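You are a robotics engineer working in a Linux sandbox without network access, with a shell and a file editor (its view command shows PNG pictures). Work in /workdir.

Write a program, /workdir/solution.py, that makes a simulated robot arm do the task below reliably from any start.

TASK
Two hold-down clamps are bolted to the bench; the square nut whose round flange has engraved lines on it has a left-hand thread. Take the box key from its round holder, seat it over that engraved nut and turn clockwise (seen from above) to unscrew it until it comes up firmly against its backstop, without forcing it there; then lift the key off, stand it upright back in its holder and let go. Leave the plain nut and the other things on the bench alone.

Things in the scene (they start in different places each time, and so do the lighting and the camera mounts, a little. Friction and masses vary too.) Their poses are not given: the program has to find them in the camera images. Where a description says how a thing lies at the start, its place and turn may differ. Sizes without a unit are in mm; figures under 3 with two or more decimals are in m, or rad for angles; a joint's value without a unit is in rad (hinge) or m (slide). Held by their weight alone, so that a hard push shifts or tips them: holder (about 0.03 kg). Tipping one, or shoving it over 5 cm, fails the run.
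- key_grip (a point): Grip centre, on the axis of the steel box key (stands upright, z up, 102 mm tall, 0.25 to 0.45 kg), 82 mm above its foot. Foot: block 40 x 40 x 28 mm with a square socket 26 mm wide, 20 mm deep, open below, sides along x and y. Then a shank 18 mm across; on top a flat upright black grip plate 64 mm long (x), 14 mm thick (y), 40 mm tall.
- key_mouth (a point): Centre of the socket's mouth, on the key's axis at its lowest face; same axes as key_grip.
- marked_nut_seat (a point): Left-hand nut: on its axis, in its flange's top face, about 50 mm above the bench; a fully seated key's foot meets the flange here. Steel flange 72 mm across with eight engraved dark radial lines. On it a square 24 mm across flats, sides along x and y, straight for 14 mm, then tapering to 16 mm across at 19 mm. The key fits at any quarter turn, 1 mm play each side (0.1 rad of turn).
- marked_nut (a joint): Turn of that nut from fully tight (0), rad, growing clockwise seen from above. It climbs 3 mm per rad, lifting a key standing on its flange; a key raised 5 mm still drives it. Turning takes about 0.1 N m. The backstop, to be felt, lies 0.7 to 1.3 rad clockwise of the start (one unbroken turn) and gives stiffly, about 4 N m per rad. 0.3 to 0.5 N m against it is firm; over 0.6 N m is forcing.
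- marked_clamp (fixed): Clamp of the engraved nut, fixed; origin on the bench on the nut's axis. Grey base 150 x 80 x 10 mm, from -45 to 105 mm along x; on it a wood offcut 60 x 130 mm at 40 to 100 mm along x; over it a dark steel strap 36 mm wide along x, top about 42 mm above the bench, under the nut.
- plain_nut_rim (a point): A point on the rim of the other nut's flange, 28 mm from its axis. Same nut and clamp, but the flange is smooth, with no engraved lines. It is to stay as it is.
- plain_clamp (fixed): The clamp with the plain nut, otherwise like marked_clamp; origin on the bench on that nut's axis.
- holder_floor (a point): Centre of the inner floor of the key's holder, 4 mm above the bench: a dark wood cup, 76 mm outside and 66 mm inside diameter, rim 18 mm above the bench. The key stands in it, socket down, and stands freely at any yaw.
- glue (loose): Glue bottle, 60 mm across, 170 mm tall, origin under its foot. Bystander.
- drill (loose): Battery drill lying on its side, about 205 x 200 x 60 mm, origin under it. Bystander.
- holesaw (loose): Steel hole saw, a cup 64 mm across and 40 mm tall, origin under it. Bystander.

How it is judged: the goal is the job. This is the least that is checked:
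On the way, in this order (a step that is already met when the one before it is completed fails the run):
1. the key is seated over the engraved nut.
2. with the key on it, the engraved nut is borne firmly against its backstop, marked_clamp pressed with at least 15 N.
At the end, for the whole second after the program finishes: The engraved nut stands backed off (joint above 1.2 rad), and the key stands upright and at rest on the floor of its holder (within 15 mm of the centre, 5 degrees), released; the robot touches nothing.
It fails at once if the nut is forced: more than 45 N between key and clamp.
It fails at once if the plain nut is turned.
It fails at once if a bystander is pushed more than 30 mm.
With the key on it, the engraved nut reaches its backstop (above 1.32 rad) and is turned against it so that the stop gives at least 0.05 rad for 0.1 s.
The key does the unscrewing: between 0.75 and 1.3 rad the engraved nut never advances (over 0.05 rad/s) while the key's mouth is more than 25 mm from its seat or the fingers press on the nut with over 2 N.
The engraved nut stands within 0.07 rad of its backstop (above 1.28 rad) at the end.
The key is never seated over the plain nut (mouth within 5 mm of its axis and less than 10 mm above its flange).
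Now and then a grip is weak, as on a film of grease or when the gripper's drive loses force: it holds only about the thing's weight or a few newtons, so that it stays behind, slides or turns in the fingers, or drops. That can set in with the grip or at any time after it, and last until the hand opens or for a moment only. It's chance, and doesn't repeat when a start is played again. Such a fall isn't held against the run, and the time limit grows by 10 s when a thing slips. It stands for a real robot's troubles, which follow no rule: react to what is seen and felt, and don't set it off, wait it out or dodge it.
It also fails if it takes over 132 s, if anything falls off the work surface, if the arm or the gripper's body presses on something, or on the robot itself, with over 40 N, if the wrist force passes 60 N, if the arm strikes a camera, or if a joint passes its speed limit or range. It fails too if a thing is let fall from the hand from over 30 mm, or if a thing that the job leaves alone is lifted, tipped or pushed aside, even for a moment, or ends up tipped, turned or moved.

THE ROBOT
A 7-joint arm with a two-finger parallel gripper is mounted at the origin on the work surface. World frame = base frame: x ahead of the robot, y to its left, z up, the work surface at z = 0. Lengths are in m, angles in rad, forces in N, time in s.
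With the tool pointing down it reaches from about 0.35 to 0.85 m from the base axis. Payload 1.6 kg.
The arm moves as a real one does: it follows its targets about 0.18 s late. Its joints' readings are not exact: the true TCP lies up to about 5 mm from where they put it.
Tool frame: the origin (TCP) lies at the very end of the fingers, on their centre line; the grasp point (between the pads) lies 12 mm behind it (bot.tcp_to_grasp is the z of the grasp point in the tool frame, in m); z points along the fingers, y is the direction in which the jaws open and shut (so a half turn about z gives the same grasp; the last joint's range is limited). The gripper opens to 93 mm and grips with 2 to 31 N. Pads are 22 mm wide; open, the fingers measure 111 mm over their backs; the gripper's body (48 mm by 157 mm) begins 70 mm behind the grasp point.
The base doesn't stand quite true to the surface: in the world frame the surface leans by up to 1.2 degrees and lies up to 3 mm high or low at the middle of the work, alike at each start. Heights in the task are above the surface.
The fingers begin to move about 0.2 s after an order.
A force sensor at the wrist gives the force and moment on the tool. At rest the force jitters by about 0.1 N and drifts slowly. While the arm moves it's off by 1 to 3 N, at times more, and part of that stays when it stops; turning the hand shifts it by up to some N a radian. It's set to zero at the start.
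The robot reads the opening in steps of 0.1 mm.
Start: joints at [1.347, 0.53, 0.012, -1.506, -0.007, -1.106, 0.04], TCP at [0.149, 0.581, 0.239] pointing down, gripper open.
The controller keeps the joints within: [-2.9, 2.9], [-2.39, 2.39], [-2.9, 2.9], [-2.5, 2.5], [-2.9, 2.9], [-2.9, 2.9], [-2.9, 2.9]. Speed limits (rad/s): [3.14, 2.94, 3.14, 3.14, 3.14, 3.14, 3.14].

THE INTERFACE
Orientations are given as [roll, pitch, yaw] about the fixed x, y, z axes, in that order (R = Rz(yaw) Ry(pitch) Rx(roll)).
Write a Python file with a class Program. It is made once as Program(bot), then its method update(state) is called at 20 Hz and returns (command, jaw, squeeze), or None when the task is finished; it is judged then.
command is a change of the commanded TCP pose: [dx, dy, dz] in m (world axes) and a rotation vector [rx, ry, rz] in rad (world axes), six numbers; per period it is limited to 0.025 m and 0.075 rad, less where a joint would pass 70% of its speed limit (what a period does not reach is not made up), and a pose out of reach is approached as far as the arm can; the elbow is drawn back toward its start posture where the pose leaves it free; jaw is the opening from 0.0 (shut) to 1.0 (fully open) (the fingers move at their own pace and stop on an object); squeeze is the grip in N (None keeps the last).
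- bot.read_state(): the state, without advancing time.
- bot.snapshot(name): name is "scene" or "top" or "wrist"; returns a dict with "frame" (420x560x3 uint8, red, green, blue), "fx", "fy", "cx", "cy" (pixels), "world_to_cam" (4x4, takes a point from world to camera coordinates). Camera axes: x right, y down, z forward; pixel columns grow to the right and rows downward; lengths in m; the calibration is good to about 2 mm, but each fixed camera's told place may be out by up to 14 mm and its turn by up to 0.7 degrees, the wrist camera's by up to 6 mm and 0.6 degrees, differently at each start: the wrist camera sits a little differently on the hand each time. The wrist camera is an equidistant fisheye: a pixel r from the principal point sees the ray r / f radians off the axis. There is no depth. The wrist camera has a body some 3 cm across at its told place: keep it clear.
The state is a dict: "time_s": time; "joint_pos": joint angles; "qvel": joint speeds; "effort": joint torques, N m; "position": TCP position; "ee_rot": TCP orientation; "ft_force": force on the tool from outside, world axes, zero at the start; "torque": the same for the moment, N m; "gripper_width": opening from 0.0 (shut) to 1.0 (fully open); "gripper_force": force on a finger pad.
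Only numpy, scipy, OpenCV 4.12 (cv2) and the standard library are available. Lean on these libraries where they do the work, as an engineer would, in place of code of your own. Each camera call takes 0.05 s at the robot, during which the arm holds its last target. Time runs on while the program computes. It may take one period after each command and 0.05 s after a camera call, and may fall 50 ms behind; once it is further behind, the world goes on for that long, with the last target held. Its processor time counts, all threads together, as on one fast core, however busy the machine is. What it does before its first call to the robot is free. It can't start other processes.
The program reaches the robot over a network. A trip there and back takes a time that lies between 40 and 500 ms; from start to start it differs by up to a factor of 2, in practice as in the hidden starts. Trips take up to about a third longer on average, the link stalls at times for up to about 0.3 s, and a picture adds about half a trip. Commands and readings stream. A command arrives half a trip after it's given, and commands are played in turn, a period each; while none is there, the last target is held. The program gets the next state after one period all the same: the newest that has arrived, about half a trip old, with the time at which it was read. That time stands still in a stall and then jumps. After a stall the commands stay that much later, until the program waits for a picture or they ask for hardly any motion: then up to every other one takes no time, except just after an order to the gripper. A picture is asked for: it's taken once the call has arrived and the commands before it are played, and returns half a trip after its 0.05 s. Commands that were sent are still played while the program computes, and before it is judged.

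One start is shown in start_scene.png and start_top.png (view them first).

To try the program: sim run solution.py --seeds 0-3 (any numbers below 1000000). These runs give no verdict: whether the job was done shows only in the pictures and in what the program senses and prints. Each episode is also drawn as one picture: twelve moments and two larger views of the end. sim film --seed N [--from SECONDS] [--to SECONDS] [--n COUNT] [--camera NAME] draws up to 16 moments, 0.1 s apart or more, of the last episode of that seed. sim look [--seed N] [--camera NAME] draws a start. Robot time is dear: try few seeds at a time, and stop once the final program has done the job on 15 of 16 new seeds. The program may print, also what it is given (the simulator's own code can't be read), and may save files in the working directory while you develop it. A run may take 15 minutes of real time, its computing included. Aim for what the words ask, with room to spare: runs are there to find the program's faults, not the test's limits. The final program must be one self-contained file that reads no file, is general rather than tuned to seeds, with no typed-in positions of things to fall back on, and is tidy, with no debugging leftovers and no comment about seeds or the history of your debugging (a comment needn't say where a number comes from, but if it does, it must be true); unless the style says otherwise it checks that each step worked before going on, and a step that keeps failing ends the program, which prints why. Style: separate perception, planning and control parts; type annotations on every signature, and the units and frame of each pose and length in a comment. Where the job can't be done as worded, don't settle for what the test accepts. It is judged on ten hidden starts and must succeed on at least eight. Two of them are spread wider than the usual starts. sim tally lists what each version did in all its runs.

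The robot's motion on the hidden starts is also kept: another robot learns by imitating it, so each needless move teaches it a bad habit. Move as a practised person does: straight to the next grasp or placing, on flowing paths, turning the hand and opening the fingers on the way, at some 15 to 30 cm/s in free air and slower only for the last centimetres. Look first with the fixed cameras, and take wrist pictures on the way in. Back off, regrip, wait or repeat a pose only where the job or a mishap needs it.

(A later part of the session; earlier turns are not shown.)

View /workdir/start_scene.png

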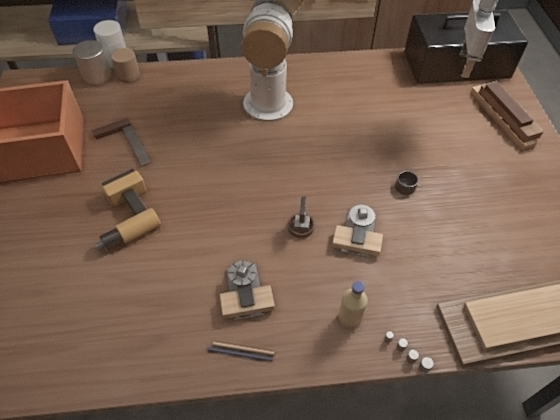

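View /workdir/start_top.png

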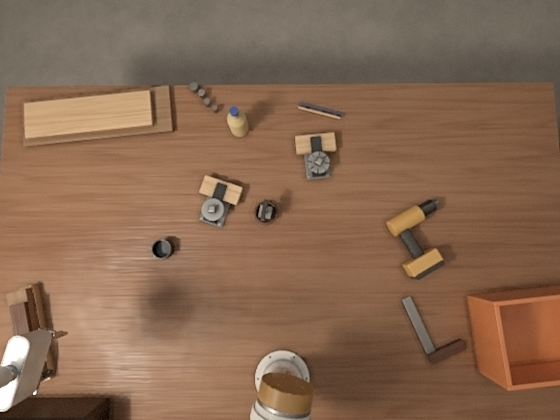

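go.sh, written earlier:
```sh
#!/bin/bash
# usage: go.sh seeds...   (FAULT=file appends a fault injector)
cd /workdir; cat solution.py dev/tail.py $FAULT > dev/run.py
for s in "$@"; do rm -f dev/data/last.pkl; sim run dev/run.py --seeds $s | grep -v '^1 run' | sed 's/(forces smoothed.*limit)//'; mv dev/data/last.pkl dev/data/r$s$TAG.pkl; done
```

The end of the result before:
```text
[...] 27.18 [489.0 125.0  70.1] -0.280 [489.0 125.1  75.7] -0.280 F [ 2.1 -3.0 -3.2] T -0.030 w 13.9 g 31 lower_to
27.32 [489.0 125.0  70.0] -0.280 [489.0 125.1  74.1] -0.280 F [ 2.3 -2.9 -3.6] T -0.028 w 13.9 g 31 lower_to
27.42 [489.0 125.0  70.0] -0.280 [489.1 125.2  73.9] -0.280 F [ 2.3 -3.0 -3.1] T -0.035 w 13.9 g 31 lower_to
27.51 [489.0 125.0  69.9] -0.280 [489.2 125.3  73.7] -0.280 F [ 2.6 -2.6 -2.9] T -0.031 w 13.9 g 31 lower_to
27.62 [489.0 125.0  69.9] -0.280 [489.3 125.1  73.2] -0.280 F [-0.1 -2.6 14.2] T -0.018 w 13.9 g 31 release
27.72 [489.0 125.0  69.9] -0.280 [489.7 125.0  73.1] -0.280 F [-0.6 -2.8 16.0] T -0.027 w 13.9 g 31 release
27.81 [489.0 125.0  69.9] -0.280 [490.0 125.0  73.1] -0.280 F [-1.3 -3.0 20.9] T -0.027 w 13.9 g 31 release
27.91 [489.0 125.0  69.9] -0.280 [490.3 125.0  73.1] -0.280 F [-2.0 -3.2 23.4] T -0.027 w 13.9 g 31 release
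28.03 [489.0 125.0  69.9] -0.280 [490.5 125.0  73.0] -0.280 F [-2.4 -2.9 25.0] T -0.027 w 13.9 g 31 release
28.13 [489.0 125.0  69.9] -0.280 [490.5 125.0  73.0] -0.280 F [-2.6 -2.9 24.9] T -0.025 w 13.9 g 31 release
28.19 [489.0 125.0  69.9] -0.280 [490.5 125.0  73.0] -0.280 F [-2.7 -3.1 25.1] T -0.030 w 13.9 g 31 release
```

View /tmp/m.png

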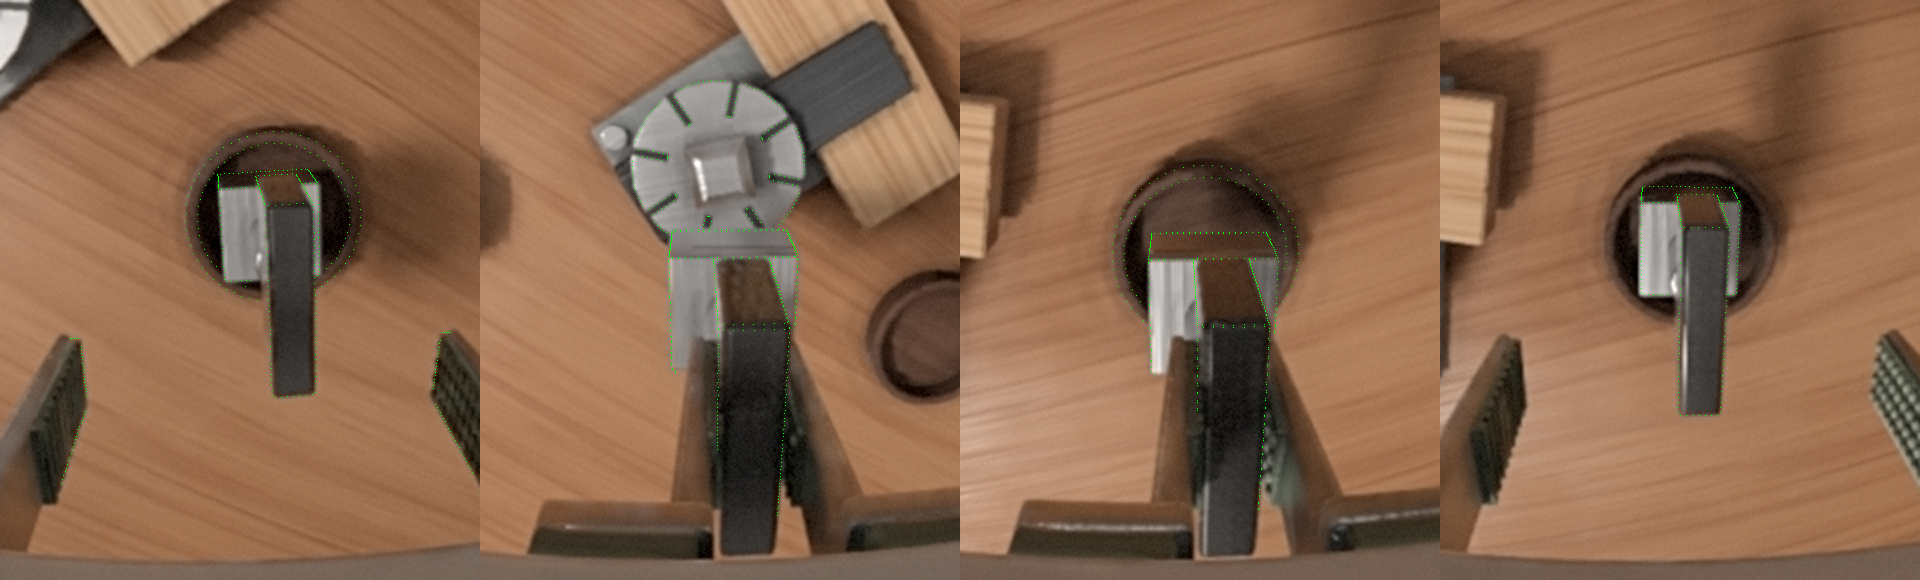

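```bash
cd /workdir; cat > dev/t_told.py <<'E'
import sys,pickle;sys.path.insert(0,'.')
from solution import *
np.set_printoptions(precision=1,suppress=True,linewidth=190)
Ms=[w['world_to_cam']@Arm(st).hand() for i in(0,1,6,11) for w,st,c in pickle.load(open(f'dev/data/p{i}.pkl','rb'))['pics'][:1]]
M=Ms[0]
for s in sys.argv[1:]:
    for n,w,st,b,h in pickle.load(open(f'dev/data/r{s}.pkl','rb'))['pics'][2:]:
        print(s,st['position']*1e3,'told-reading',difference(np.linalg.inv(w['world_to_cam'])@M,Arm(st).hand())*1e3,'qvel',st['qvel']*1e3)
for i in(0,6):
  for w,st,c in pickle.load(open(f'dev/data/p{i}.pkl','rb'))['pics']:print(st['position']*1e3,difference(np.linalg.inv(w['world_to_cam'])@M,Arm(st).hand())*1e3)
E
python3 dev/t_told.py 0
```

View /workdir/pics/film_22_0.png

```text
0 [473.9 131.7 136.3] told-reading [-0.9  0.1  0.  -0.1  0.7  0.3] qvel [-10.9  -4.    6.1  -0.7  -7.7   0.7   7.9]
0 [480.7 264.7 168.2] told-reading [-0.1 -1.5 -0.3 -0.4  0.5  0.3] qvel [-0.2  1.1  7.9  3.9 -4.8  0.5  7.3]
0 [489.1 125.  116.3] told-reading [-0.7 -0.3  2.5 -1.2  2.6 -0.6] qvel [-0.7  0.3  0.3 -3.9  2.8  8.9 -2.5]
0 [487.4 126.4 136.7] told-reading [ 1.6  0.6 -1.   2.6 -7.   0.2] qvel [-0.   1.3  0.5  3.7 -1.6 -6.4  1.8]
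[148.8 581.  238.3] [ 0.  0.  0.  0. -0. -0.]
[476.2 131.5 145.5] [-0.6  0.2 -0.4 -0.3  1.2  0.5]
[496.  290.1 125.7] [-1.  -0.4 -0.9 -1.3  1.5  2.2]
[495.7 289.8 125.5] [-0.2  0.2 -0.5 -0.8  0.5  2.8]
[495.5 289.7 125.2] [ 0.2 -0.4  0.4  0.2 -0.4 -1.6]
[148.8 581.  238.3] [ 0. -0.  0. -0.  0. -0.]
[523.3  33.4 145.6] [-0.   0.3 -0.3 -0.4  0.5  1. ]
[624.4 310.7 125.5] [-0.7 -0.3 -0.8 -0.8  1.  -1.5]
[624.7 310.8 125.5] [-0.1  0.5 -0.5 -0.5  0.5  3. ]
[624.6 310.8 125.3] [ 0.2 -0.4  0.5  0.3 -0.6 -1.6]
```

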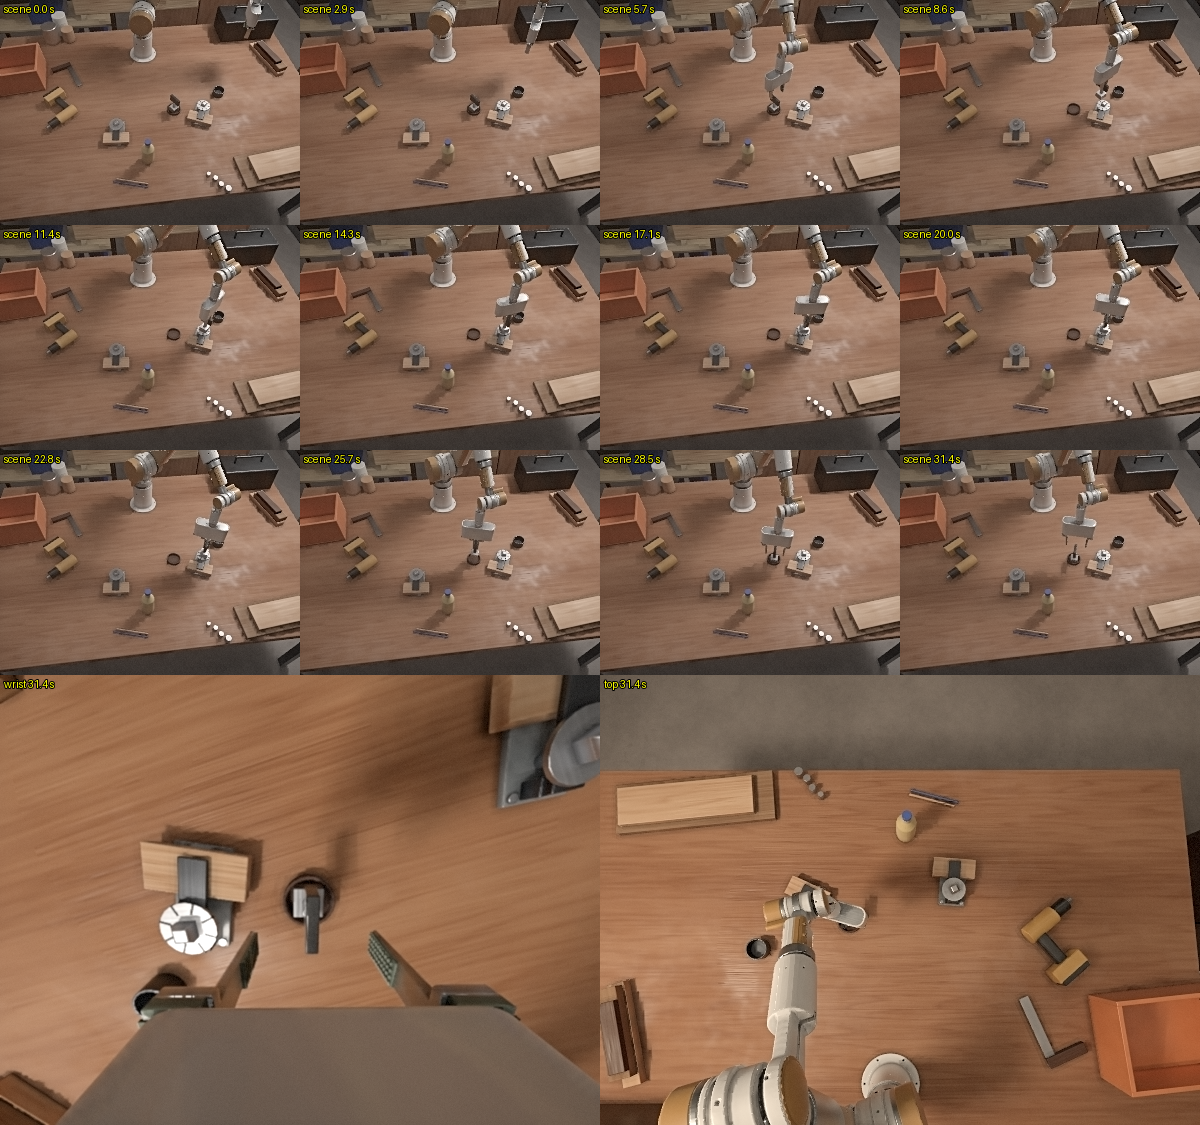

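```bash
cd /workdir; PYTHONPATH=dev python3 - <<'E'
from ed import *
# ---- faster coarse key match
cut("    half = 28\n","def glue_cap(",'''    rows, bench = [], None
    for yaw in yaws:
        outlines = [view.project(apply(upright(spot, yaw), corners)) for corners, _ in parts]
        left, top, width, height = cv2.boundingRect(np.vstack(outlines).astype(np.float32))
        corner, size = np.array([left, top]) - 2, np.array([width, height]) + 5
        patch = cv2.getRectSubPix(view.image, (size + 2 * reach).tolist(),
                                  (corner + (size - 1) / 2).tolist())
        bench = np.median(patch, (0, 1)) if bench is None else bench
        drawing = np.full((size[1], size[0], 3), bench, np.float32)
        for outline, (_, grey) in zip(outlines, parts):
            hull = cv2.convexHull(np.round((outline - corner) * 16).astype(np.int32))
            cv2.fillConvexPoly(drawing, hull, (1.1 * grey, grey, 0.95 * grey), shift=4)
        scores = cv2.matchTemplate(patch, cv2.GaussianBlur(drawing, None, 0.7),
                                   cv2.TM_CCOEFF_NORMED)
        _, score, _, place = cv2.minMaxLoc(scores)
        rows.append([score, *view.on_level(view.project(spot) + place - reach, spot[2])])
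    return np.array(rows)


def key_in_holder_near(top: View, scene: View, spot: Array) -> tuple[float, Pose]:
    """How like the key in its holder, and unlike the hole saw, a spot is; and the key's pose."""
    floor = np.append(spot[:2], HOLDER_FLOOR)
    holder = np.vstack([ring(HOLDER_OUTER, z - HOLDER_FLOOR) for z in (0, HOLDER_RIM)])
    hole_saw = np.vstack([ring(0.032, z - HOLDER_FLOOR) for z in (0, 0.040)])
    key = [(holder, 34), (KEY_FOOT.corners(), 50), (KEY_FOOT.corners()[1::2], 115),
           (KEY_SHANK.corners(), 50), (KEY_PLATE.corners(), 44)]

    def in_both(parts: Sequence[tuple[Array, int]], yaws: Array) -> Array:
        return (likeness(top, parts, floor, yaws, 6) + likeness(scene, parts, floor, yaws, 16)) / 2

    yaws = np.arange(-5, 7) * np.pi / 12
    as_key, as_saw = in_both(key, yaws), in_both([(hole_saw, 34)], np.zeros(1))
    best = as_key[:, 0].argmax()
    return float(as_key[best, 0] - as_saw[0, 0] / 2), upright(as_key[best, 1:], yaws[best])


''')
rep("nut_score > 0.35 and key_score > 0.25","nut_score > 0.4 and key_score > 0.25")
cut("def calibrate_mount(","def key_boxes(",'''class WristCamera(NamedTuple):
    told: Pose  # hand to camera, as the robot believes it
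    true: Pose  # hand to camera, as measured

    def resolve(self, shot: dict[str, Any]) -> tuple[View, Pose]:
        """The corrected view of a snapshot, and the hand's pose when it was taken."""
        view = View.of(shot, fisheye=True)
        hand = np.linalg.inv(view.to_camera) @ self.told
        return view._replace(to_camera=self.true @ np.linalg.inv(hand)), hand


def calibrate_wrist(view: View, hand: Pose) -> WristCamera | None:
    """Measure the camera's mount from where the open pads appear; the hand must be at rest."""
    told = view.to_camera @ hand
    redness = 2 * view.image[..., 0] - 1.8 * view.image[..., 1]  # green pads on brown wood
    in_hand = view._replace(image=cv2.merge([redness] * 3), to_camera=told)
    edges = pad_edges()
    guess = search(in_hand, [(pose(), edges)], lattice((0.009, 0.009, 0.006), (1e-3, 1e-3, 2e-3)))
    error, agreed = refine(in_hand, edges, guess, (0.01, 0.01, 0.01, 0.001, 0.001, 0.005))
    return WristCamera(told, told @ error) if agreed > 0.5 else None


''')
cut("def find_held_key(","def find_nut(",'''def find_slipped_key(view: View, hand: Pose, expected: Pose) -> Pose | None:
    """The held key's pose if it has slid or swung between the pads, None if it is as expected."""
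    edges = key_edges(view, expected, hand_boxes(hand, PLATE_THICKNESS))
    crossing = edges[abs(edges[:, 4]) > 0.5]  # only these tell of a move in the plate's plane
    tensor = edge_tensor(view, 0.8)

    def rated(guess: Pose, doubt: float) -> tuple[float, Pose]:
        key, agreed = refine(view, edges, guess, (doubt, 0.001, doubt, 1e-4, 10 * doubt, 1e-4))
        return agreed * edge_support(view, tensor, placed_edges(key, crossing), NO_SHIFT)[0], key

    pivot = KEY_PLATE.centre
    swung = [(expected @ pivot @ pose(rotvec=(0, swing, 0)) @ np.linalg.inv(pivot),
              np.vstack([edges, crossing])) for swing in np.linspace(-0.21, 0.21, 15)]
    slides = (lattice((0.006, 0, 0.024), (0.0015, 1, 0.002)) - (0, 0, 0.008)) @ expected[:3, :3].T
    score, key = rated(search(view, swung, slides), 0.003)
    moved = np.linalg.norm(key[:3, 3] - expected[:3, 3]) > 0.003
    return key if moved and score > max(0.12, 1.3 * rated(expected, 0.0005)[0]) else None


''')
rep("FLANGE_HEIGHT, FLANGE_RADIUS =","PLATE_THICKNESS = 2 * KEY_PLATE.half[1]\nFLANGE_HEIGHT, FLANGE_RADIUS =")
cut("GRASP = pose(",None,'''PERIOD = 0.05
GRASP = pose((0, 0, 0.067), (np.pi, 0, 0))  # the hand in the key's frame: pads cover the plate
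LOOK_RISE = 0.065     # m, hand above the grasp while it looks at the standing key
CLEARANCE = 0.030     # m, under the carried key; allows for its sliding in the fingers
NUT_STANDOFF = 0.030  # m, key short of the nut, so that the camera sees the square past it
HAND_RADIUS = 0.085   # m, of the gripper's body about the hand's axis
TRAVEL_SPEED, NEAR_SPEED = 0.21, 0.08  # m/s, mean over a leg
TURN_SPEED = 0.8      # rad/s, mean over a leg


class Leg(NamedTuple):
    goal: Pose                   # of the hand
    speed: float = TRAVEL_SPEED  # m/s
    overlap: float = 0.0         # s by which it begins before the previous leg ends


def eased_shares(duration: float) -> Array:
    """The share of a move to do in each period: smooth ramps about a steady middle."""
    time = (np.arange(np.ceil(duration / PERIOD)) + 0.5) * PERIOD
    ramp = np.minimum(np.minimum(time, time[::-1]) / min(0.7, 0.4 * duration), 1)
    pace = np.sin(ramp * np.pi / 2) ** 2
    return pace / pace.sum()


def blend(start: Pose, legs: Sequence[Leg]) -> Array:
    """One command per period for a path on which each leg flows into the next."""
    commands, begin = np.zeros((0, 6)), 0
    for leg in legs:
        change = difference(leg.goal, start)
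        length, angle = np.linalg.norm(change[:3]), np.linalg.norm(change[3:])
        shares = eased_shares(max(length / leg.speed, 2.6 * np.sqrt(length),
                                  angle / TURN_SPEED, PERIOD))
        begin = max(begin, len(commands) - round(leg.overlap / PERIOD))
        end = begin + len(shares)
        commands = np.pad(commands, ((0, max(0, end - len(commands))), (0, 0)))
        commands[begin:end] += shares[:, None] * change
        start = leg.goal
    return commands


def at_height(frame: Pose, height: float) -> Pose:
    return raised(frame, height - frame[2, 3])


def hop(start: Pose, goal: Pose, height: float) -> list[Leg]:
    """Up to at least height (m, world z of the TCP), across, and down onto goal."""
    height = max(height, goal[2, 3])
    return [Leg(at_height(start, max(height, start[2, 3]))),
            Leg(at_height(goal, height), overlap=0.3), Leg(goal, overlap=0.3)]


def passes_glue(start: Pose, goal: Pose, glue: Array | None, radius: float) -> bool:
    """Whether a disc of radius (m) going from start to goal would come near the bottle."""
    if glue is None:
        return False
    path = np.linspace(start[:2, 3], goal[:2, 3], 50)
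    return bool(np.linalg.norm(path - glue[:2], axis=1).min() < radius + GLUE_RADIUS + 0.015)


def seated_key(nut: Pose, key_yaw: float) -> Pose:
    """The key's pose on the nut, at the quarter turn nearest to key_yaw."""
    return upright(nut[:3, 3], nearest_turn(yaw_of(nut), key_yaw, np.pi / 2))


def stands_on(key: Pose, base: Pose, radius: float) -> bool:
    """Whether the key stands upright at base's level, within radius (m) of its origin."""
    return (level_distance(key, base) < radius and abs(key[2, 3] - base[2, 3]) < 0.008
            and lean_of(key) < 0.07)


# ======================================================================================
# Control
# ======================================================================================

LIGHT_GRIP, FIRM_GRIP = 15.0, 31.0  # N; the light one lets the key give if it lands hard
NEAR_OPENING = 0.045     # m, of the jaws around the plate
TOUCH_FORCE = 3.0        # N, at the expected level
BLOCKED_FORCE = 10.0     # N, well above that level
NUT_DRAG = 0.1           # N m, until it has been measured
FIRM_TORQUE = 0.32       # N m against the backstop, on top of the drag
MOST_TORQUE = 0.46       # N m in all
TURN_STIFFNESS = 3.3     # N m/rad, of backstop, grip and wrist in series, erring high
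FREE_TURN, MOST_TURN = 0.7, 1.8  # rad of the key: the backstop lies between them
SOCKET_PLAY = 0.09       # rad each way


class Arm:
    """Keeps the commanded pose and the recent readings, and turns paths into commands."""

    def __init__(self, state: dict[str, Any]) -> None:
        self.readings: deque[dict[str, Any]] = deque([state], maxlen=3)
        self.target: Pose = self.hand()
        self.opening = JAW_SPAN    # m, as ordered
        self.squeeze = LIGHT_GRIP  # N, as ordered
        self.holding = False
        self.tare = np.zeros(6)    # N and N m, world axes

    def sense(self, state: dict[str, Any]) -> None:
        if state["time_s"] > self.time():
            self.readings.append(state)

    def rest_at(self, state: dict[str, Any]) -> None:
        """Start afresh from a reading taken at a standstill in free air."""
        self.readings.clear()
        self.readings.append(state)
        self.tare = np.r_[state["ft_force"], state["torque"]]
        astray = difference(self.hand(), self.target)
        if np.linalg.norm(astray[:3]) > 0.004 or np.linalg.norm(astray[3:]) > 0.015:
            self.target = self.hand()  # the controller has cut a command short

    def time(self) -> float:
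        return self.readings[-1]["time_s"]

    def hand(self) -> Pose:
        state = self.readings[-1]
        return pose(state["position"], Rotation.from_euler("xyz", state["ee_rot"]).as_rotvec())

    def gap(self) -> float:
        """Measured opening of the jaws, m."""
        return self.readings[-1]["gripper_width"] * JAW_SPAN

    def load(self) -> Array:
        """Contact force (N) and moment (N m) on the hand, world axes, lightly smoothed."""
        return np.mean([np.r_[s["ft_force"], s["torque"]] for s in self.readings], 0) - self.tare

    def check_grip(self) -> None:
        if self.holding and self.gap() < PLATE_THICKNESS - 0.003:
            raise KeyLost(self.hand())

    def send(self, command: Array) -> Motion:
        self.target = shifted(self.target, command[:3])
        self.target[:3, :3] = pose(rotvec=command[3:])[:3, :3] @ self.target[:3, :3]
        yield command

    def step(self, command: Array) -> Motion:
        """Give one command, or brake if the key is gone."""
        try:
            self.check_grip()
        except KeyLost:
            for share in (0.8, 0.6, 0.4, 0.2):
                yield from self.send(share * command)
            raise
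        yield from self.send(command)

    def pause(self, duration: float) -> Motion:
        for _ in range(round(duration / PERIOD)):
            yield from self.step(np.zeros(6))

    def follow(self, legs: Sequence[Leg]) -> Motion:
        for command in blend(self.target, legs):
            yield from self.step(command)

    def grip(self) -> Motion:
        """Close on the key's plate."""
        self.opening, self.squeeze = 0.0, LIGHT_GRIP
        deadline = self.time() + 3
        while abs(self.gap() - PLATE_THICKNESS) > 0.001 or self.readings[-1]["gripper_force"] < 0.5:
            if self.time() > deadline:
                raise Mishap(f"the jaws closed to {1000 * self.gap():.1f} mm, not onto the plate")
            yield from self.pause(PERIOD)
        self.holding = True

    def release(self) -> Motion:
        self.opening, self.holding = max(self.opening, NEAR_OPENING), False
        deadline = self.time() + 3
        while self.gap() < PLATE_THICKNESS + 0.002 or self.readings[-1]["gripper_force"] > 1:
            if self.time() > deadline:
                raise Failure("the jaws do not let go")
            yield from self.pause(PERIOD)

    def land(self, goal: Pose, entry: float) -> Motion:
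        """Line up over goal at least entry (m) above it, then sink until the key is felt to land.

        Returns how far (m) above goal it landed. Readings come late, so the pace falls to
        a creep at the expected level, and the target stays on a leash below it.
        """
        level = goal[2, 3]
        over = at_height(goal, max(self.target[2, 3], level + entry + 0.015))
        lining_up = deque(blend(self.target, [Leg(over)]))
        self.squeeze, speed = LIGHT_GRIP, 0.0
        while True:
            height, seen = self.target[2, 3] - level, self.hand()[2, 3] - level
            if self.load()[2] > (TOUCH_FORCE if seen < 0.003 else BLOCKED_FORCE):
                yield from self.follow([Leg(at_height(self.target, level + seen))])
                return seen
            if seen < -0.008:
                raise Mishap("nothing was felt under the key")
            if len(lining_up) * PERIOD < 0.3:
                speed = min(speed + 0.3 * PERIOD, max(2.2 * height, 0) + 0.0015)
            command = lining_up.popleft() if lining_up else np.zeros(6)
            if height > min(seen, 0) - 0.002:
                command[2] -= speed * PERIOD
            yield from self.step(command)


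class Turner:
    """Turns the seated key clockwise about its own axis, climbing with the nut."""

    def __init__(self, arm: Arm, key: Pose) -> None:
        self.arm = arm
        self.start = arm.target
        self.axis = pose(key[:3, 3])
        self.angle = 0.0                     # rad, clockwise, as commanded
        self.give = np.array([0, 0, 0.0007])  # m, world: off the flange, and away from any load

    def measured(self) -> tuple[float, float]:
        """Clockwise turn of the hand (rad) and the torque that resists it (N m), as last read."""
        start = yaw_of(self.start)
        yaws = [nearest_turn(state["ee_rot"][2], start, 2 * np.pi) for state in self.arm.readings]
        return start - np.mean(yaws), self.arm.load()[5]

    def advance(self, angle: float) -> Motion:
        self.angle += angle
        force = self.arm.load()[:3]
        self.give += 1e-4 * PERIOD * (force - np.clip(force, -3, 3))
        turned = self.axis @ spin(-self.angle) @ np.linalg.inv(self.axis) @ self.start
        goal = shifted(turned, self.give + (0, 0, NUT_CLIMB * self.angle))
        yield from self.arm.step(difference(goal, self.arm.target))

    def bear_on_backstop(self, free_turn: float) -> Motion:
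        """Turn until the backstop is borne firmly; the first free_turn rad are known to be free.

        Beyond that the target leads the last reading by no more than would give the wanted
        torque if the backstop began right there, so a slow link cannot force the nut.
        """
        self.arm.squeeze = FIRM_GRIP
        drags, speed, firm_since = [NUT_DRAG], 0.0, np.inf
        while self.arm.time() < firm_since + 0.15:
            angle, torque = self.measured()
            if self.arm.gap() > PLATE_THICKNESS + 0.0015:
                raise Mishap("the key turned in the fingers")
            if angle > MOST_TURN:
                raise Failure("no backstop was felt")
            if torque > MOST_TORQUE + 0.08:
                raise Mishap("the nut jammed")
            if 2 * SOCKET_PLAY < angle < free_turn:
                drags.append(torque)
            drag = np.median(drags)
            wanted = min(drag + FIRM_TORQUE, MOST_TORQUE)
            firm_since = min(firm_since, self.arm.time()) if torque > wanted - 0.025 else np.inf
            leash = angle + (wanted - max(torque, drag)) / TURN_STIFFNESS
            pace = 8 * (leash - self.angle)
            if self.angle < free_turn:
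                pace = max(pace, 3.5 * (free_turn - 0.05 - self.angle), 0.12)
            speed = np.clip(pace, -0.1, min(speed + 2 * PERIOD, 0.6))
            yield from self.advance(speed * PERIOD)

    def ease_off(self) -> Motion:
        """Turn back into the socket's play: that frees the key and leaves the nut where it is."""
        back = self.measured()[1] / TURN_STIFFNESS + SOCKET_PLAY / 2
        for share in eased_shares(0.45):
            yield from self.advance(-share * back)


# ======================================================================================
# The job
# ======================================================================================

MOST_GRASPS = 5
MOST_TRIES = 3


class Program:
    def __init__(self, bot: Any) -> None:
        self.bot = bot
        self.arm = Arm(bot.read_state())
        self.camera: WristCamera | None = None
        self.key: Pose = pose()         # where the key stands, or stood before it was lifted
        self.nut: Pose = pose()
        self.holder: Pose | None = None
        self.glue: Array | None = None  # m, world
        self.grasp: Pose = GRASP        # the hand in the held key's frame
        self.free_turn = FREE_TURN      # rad that the nut is known to have left
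        self.unscrewed = False
        self.steps = self.job()

    def update(self, state: dict[str, Any]) -> tuple[list[float], float, float] | None:
        self.arm.sense(state)
        try:
            command = next(self.steps)
        except StopIteration:
            print("Done: the nut is at its backstop and the key stands in its holder.")
            return None
        except Failure as failure:
            print(f"Stopped: {failure}.")
            return None
        return command.tolist(), self.arm.opening / JAW_SPAN, self.arm.squeeze

    def job(self) -> Motion:
        self.survey_bench()
        yield from self.locate_key()
        for _ in range(MOST_GRASPS):
            try:
                yield from self.take_key()
                if not self.unscrewed:
                    if not stands_on(self.key, self.nut, 0.005):
                        yield from self.seat_key()
                    yield from self.unscrew()
                yield from self.return_key()
            except Mishap as mishap:
                print(f"At {self.arm.time():.1f} s {mishap}.")
            yield from self.arm.release()
            yield from self.locate_key()
            if self.unscrewed and stands_on(self.key, self.holder, 0.012):
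                return
        raise Failure(f"the job was not done in {MOST_GRASPS} grasps")

    def survey_bench(self) -> None:
        for _ in range(MOST_TRIES):
            layout = survey(View.of(self.bot.snapshot("top")), View.of(self.bot.snapshot("scene")))
            wrist = View.of(self.bot.snapshot("wrist"), fisheye=True)
            self.camera = calibrate_wrist(wrist, self.arm.hand())
            if layout and self.camera:
                self.key, self.nut, self.glue = layout
                return
        raise Failure("the wrist camera does not show the pads" if layout else
                      "the fixed cameras do not show both the key and the engraved nut")

    def look(self) -> Motion:
        """Let the arm catch up; return the wrist camera's View and the hand's Pose in it."""
        yield from self.arm.pause(0.2)
        shot = self.bot.snapshot("wrist")
        self.arm.rest_at(self.bot.read_state())
        self.arm.check_grip()
        return self.camera.resolve(shot)

    def locate_key(self) -> Motion:
        """Go over the standing key with open jaws and measure its pose."""
        over = raised(upright(self.key[:3, 3], yaw_of(self.key)) @ GRASP, LOOK_RISE)
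        yield from self.arm.follow(hop(self.arm.target, over, over[2, 3]))
        view, hand = yield from self.look()
        key = find_standing_key(view, self.key, hand_boxes(hand, self.arm.gap()))
        if key is None:
            raise Failure("the key was not seen standing")
        if self.holder is None:
            holder = find_holder(view, pose(key[:3, 3]), key_boxes(key, 0.001), 0.008)
            self.holder = pose(key[:3, 3]) if holder is None else holder
            fixed_camera_error = key[:3, 3] - self.key[:3, 3]
            self.nut = shifted(self.nut, fixed_camera_error)
        self.key = key

    def take_key(self) -> Motion:
        hand = upright(self.key[:3, 3], yaw_of(self.key)) @ GRASP
        hand[:3, 3] = (self.key @ GRASP)[:3, 3]
        self.arm.opening, self.grasp = NEAR_OPENING, GRASP
        yield from self.arm.follow([Leg(at_height(hand, self.arm.target[2, 3])),
                                    Leg(hand, NEAR_SPEED, overlap=0.3)])
        yield from self.arm.grip()

    def carry_and_look(self, key: Pose) -> Motion:
        """Carry the key to a pose and check how it is held; return the View and its screens."""
        start, goal = self.arm.target, key @ self.grasp
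        obstacle = self.nut[2, 3] + SQUARE_HEIGHT if level_distance(start, goal) > 0.02 else 0.0
        if passes_glue(start, goal, self.glue, KEY_PLATE.half[0]):
            obstacle = GLUE_HEIGHT
        yield from self.arm.follow(hop(start, goal, obstacle + CLEARANCE + self.grasp[2, 3]))
        view, hand = yield from self.look()
        slipped = find_slipped_key(view, hand, hand @ np.linalg.inv(self.grasp))
        if slipped is not None:
            print(f"At {self.arm.time():.1f} s the key was seen to have shifted in the fingers.")
            self.grasp = np.linalg.inv(slipped) @ hand
        held = hand @ np.linalg.inv(self.grasp)
        return view, key_boxes(held, 0.002) + hand_boxes(hand, PLATE_THICKNESS)

    def seat_key(self) -> Motion:
        short = pose((-NUT_STANDOFF, 0, SQUARE_HEIGHT + CLEARANCE))
        for _ in range(MOST_TRIES):
            yaw = yaw_of(self.arm.target)
            view, screens = yield from self.carry_and_look(upright(self.nut[:3, 3], yaw) @ short)
            nut = find_nut(view, self.nut, screens)
            if nut is None:
                trouble = "the wrist camera does not show the engraved nut"
            else:
                self.nut, self.key = nut, seated_key(nut, yaw)
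                if (yield from self.arm.land(self.key @ self.grasp, SQUARE_HEIGHT)) < 0.005:
                    return
                trouble = "the key does not go down over the nut"
            print(f"At {self.arm.time():.1f} s {trouble}.")
        raise Failure(trouble)

    def unscrew(self) -> Motion:
        turner = Turner(self.arm, self.key)
        try:
            yield from turner.bear_on_backstop(self.free_turn)
            self.unscrewed = True
            print("The backstop bore {1:.2f} N m after {0:.2f} rad.".format(*turner.measured()))
            yield from turner.ease_off()
        finally:
            self.free_turn = max(0.0, self.free_turn - turner.angle)
            self.nut = raised(self.nut, NUT_CLIMB * turner.angle)
            self.key = upright(self.nut[:3, 3], yaw_of(self.arm.target))

    def return_key(self) -> Motion:
        yaw, depth = yaw_of(self.arm.target), HOLDER_RIM - HOLDER_FLOOR
        if passes_glue(self.holder, self.holder, self.glue, HAND_RADIUS):
            dx, dy = self.glue[:2] - self.holder[:2, 3]
            yaw = np.arctan2(dy, dx)  # the gripper's flat side toward the bottle
        for _ in range(MOST_TRIES):
            over = raised(upright(self.holder[:3, 3], yaw), depth + CLEARANCE)
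            view, screens = yield from self.carry_and_look(over)
            holder = find_holder(view, self.holder, screens, 0.015)
            if holder is not None:
                self.holder = holder
            self.key = upright(self.holder[:3, 3], yaw)
            if (yield from self.arm.land(self.key @ self.grasp, depth)) < depth - 0.005:
                return
            print(f"At {self.arm.time():.1f} s the key landed above the holder's floor.")
        raise Failure("the key does not go down into its holder")
''')
rep('''def find_standing_key(view: View, hand: Pose, guess: Pose) -> Pose | None:
    """The key standing within 3 cm of guess, under the open hand."""
    screens = hand_boxes(hand, JAW_SPAN)
''','''def find_standing_key(view: View, guess: Pose, screens: Sequence[Box]) -> Pose | None:
    """The key standing within 3 cm of guess."""
''')
rep('''may mend it."""
''','''may mend it."""


class KeyLost(Mishap):
    def __init__(self, hand: Pose) -> None:
        super().__init__("the key slipped out of the fingers")
        self.hand = hand  # where the hand was when its jaws were read empty
''')
rep('''    nut = search(view, [(guess, unhidden(view, flange, guess, screens))],
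                 lattice((0.03, 0.03, 0), 0.0015))''','''    guesses = [guess @ spin(k * np.pi / 32) for k in range(8)]
    nut = search(view, [(each, unhidden(view, flange, each, screens)) for each in guesses],
                 lattice((0.024, 0.024, 0), 0.0015))''')
save()
E
sed -i "s/'mount', 'glue')}/'glue')} | dict(camera=p.camera and tuple(p.camera))/" dev/tail.py
cat > dev/stat.py <<'E'
import sys,pickle,numpy as np
np.set_printoptions(precision=1,suppress=True,linewidth=190,floatmode='fixed')
for s in sys.argv[1:]:
    R=pickle.load(open(f'dev/data/r{s}.pkl','rb'));o=f'{s:>4}'
    tare=lambda t:[np.r_[p[2]['ft_force'],p[2]['torque']] for p in R['pics'] if p[2]['time_s']<=t+.01][-1]
    for key in('seat_key/land','unscrew','return_key/land|release'):
        L=[l for l in R['log'] if any(k in l[3] for k in key.split('|'))]
        if not L:continue
        F=np.array([np.r_[l[0]['ft_force'],l[0]['torque']]-tare(l[0]['time_s']) for l in L])
        o+=' | %s %.1fs xy %4.1f z %4.1f/%5.1f'%(key[:4],len(L)/20,np.hypot(F[:,0],F[:,1]).max(),F[:,2].max(),F[:,2].min())
        if key=='unscrew':k=F[:,5].argmax();o+=' T %.3f (xy %.0f)'%(F[k,5],np.hypot(*F[k,:2]))
        if key[0]=='s':o+=' dz %4.1f'%(1e3*(L[-1][0]['position'][2]-.067-[f[2][2,3] for f in R['fits'] if f[4]=='find_nut'][-1]))
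    print(o,'| q',' '.join('%s%.0f'%(f[4].replace('find_','')[0],f[3]*100) for f in R['fits']))
E
OPENBLAS_NUM_THREADS=1 python3 dev/t_survey.py | cut -c1-70; dev/go.sh 1 2 3; python3 dev/stat.py 1 2 3; python3 dev/show.py 1 2 3 >/dev/null
```

View /tmp/m.png

```text
0 0.48s [0.44 0.23 0.2 ] [0.71 0.21] [0.474 0.131] 0.52 [0.496 0.29 ] 
1 0.38s [0.63 0.24 0.22] [0.74 0.28] [ 0.529 -0.076] -0.52 [ 0.524 -0.
2 0.42s [0.55 0.26 0.21] [0.71 0.26] [0.451 0.019] 0.79 [0.618 0.187] 
3 0.47s [0.49 0.18 0.16] [0.71 0.25] [ 0.468 -0.065] -0.26 [ 0.567 -0.
4 0.45s [0.52 0.16 0.14] [0.75 0.21] [0.552 0.042] 0.79 [0.647 0.137] 
5 0.48s [0.5  0.29 0.19] [0.77 0.21] [ 0.562 -0.033] -0.26 [ 0.551 -0.
6 0.34s [0.49 0.14 0.13] [0.79 0.3 ] [0.525 0.033] -0.79 [0.624 0.311]
7 0.46s [0.59 0.23 0.18] [0.68 0.28] [ 0.416 -0.136] 0.79 [ 0.581 -0.2
8 0.46s [0.51 0.17 0.15] [0.67 0.23] [0.459 0.02 ] -0.26 [0.44  0.351]
9 0.42s [0.53 0.24 0.21] [0.77 0.15] [0.488 0.077] -0.26 [ 0.68  -0.10
10 0.51s [0.56 0.22 0.21] [0.67 0.18] [0.462 0.079] -0.52 [0.666 0.156
11 0.46s [0.42 0.18 0.14] [0.74 0.23] [ 0.549 -0.089] 0.26 [0.427 0.16
12 0.47s [0.53 0.16 0.12] [0.82 0.37] [ 0.512 -0.065] 0.00 [ 0.596 -0.
13 0.44s [0.55 0.28 0.15] [0.85 0.16] [ 0.552 -0.059] 0.00 [ 0.57  -0.
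14 0.46s [0.53 0.18 0.16] [0.83 0.23] [ 0.524 -0.046] -0.52 [ 0.621 -0
15 0.41s [0.5  0.14 0.13] [0.8  0.24] [ 0.434 -0.039] -0.26 [0.533 0.2
seed 1: ran (36.63 s, 0.77 s of it while the program computed)
  peaks : {'wrist_N': 12.09, 'joint_speed': 0.34}
  printed:
    The backstop bore 0.40 N m after 1.28 rad.
    Done: the nut is at its backstop and the key stands in its holder.
seed 1 drawn, picture: /workdir/pics/film_23_1.png
seed 2: ran (37.65 s, 0.72 s of it while the program computed)
  peaks : {'wrist_N': 9.72, 'joint_speed': 0.22}
  printed:
    At 9.5 s the key was seen to have shifted in the fingers.
    The backstop bore 0.43 N m after 1.13 rad.
    Done: the nut is at its backstop and the key stands in its holder.
seed 2 drawn, picture: /workdir/pics/film_24_2.png
seed 3: ran (35.46 s, 0.77 s of it while the program computed)
  peaks : {'wrist_N': 14.61, 'joint_speed': 0.2}
  printed:
    The backstop bore 0.40 N m after 1.15 rad.
    Done: the nut is at its backstop and the key stands in its holder.
seed 3 drawn, picture: /workdir/pics/film_25_3.png
   1 | seat 3.9s xy  1.8 z  5.7/ -2.5 dz -0.0 | unsc 9.8s xy  4.4 z 11.6/ -1.8 T 0.405 (xy 4) | retu 4.2s xy  3.6 z 15.0/ -0.2 | q c100 s82 h73 r80 r82 n100 r74 r71 h63 s78
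   2 | seat 7.2s xy  4.1 z  3.6/ -4.9 dz  0.8 | unsc 7.3s xy  6.2 z  8.8/ -1.9 T 0.449 (xy 6) | retu 7.5s xy  2.8 z 13.6/ -0.7 | q c95 s82 h83 r75 r53 n99 r68 r66 h77 s76
   3 | seat 4.8s xy  1.7 z  6.2/ -1.9 dz -1.9 | unsc 8.3s xy  5.8 z 11.8/ -5.6 T 0.410 (xy 1) | retu 3.8s xy  3.5 z 17.2/ -0.6 | q c95 s89 h72 r63 n100 r71 h64 s65
```

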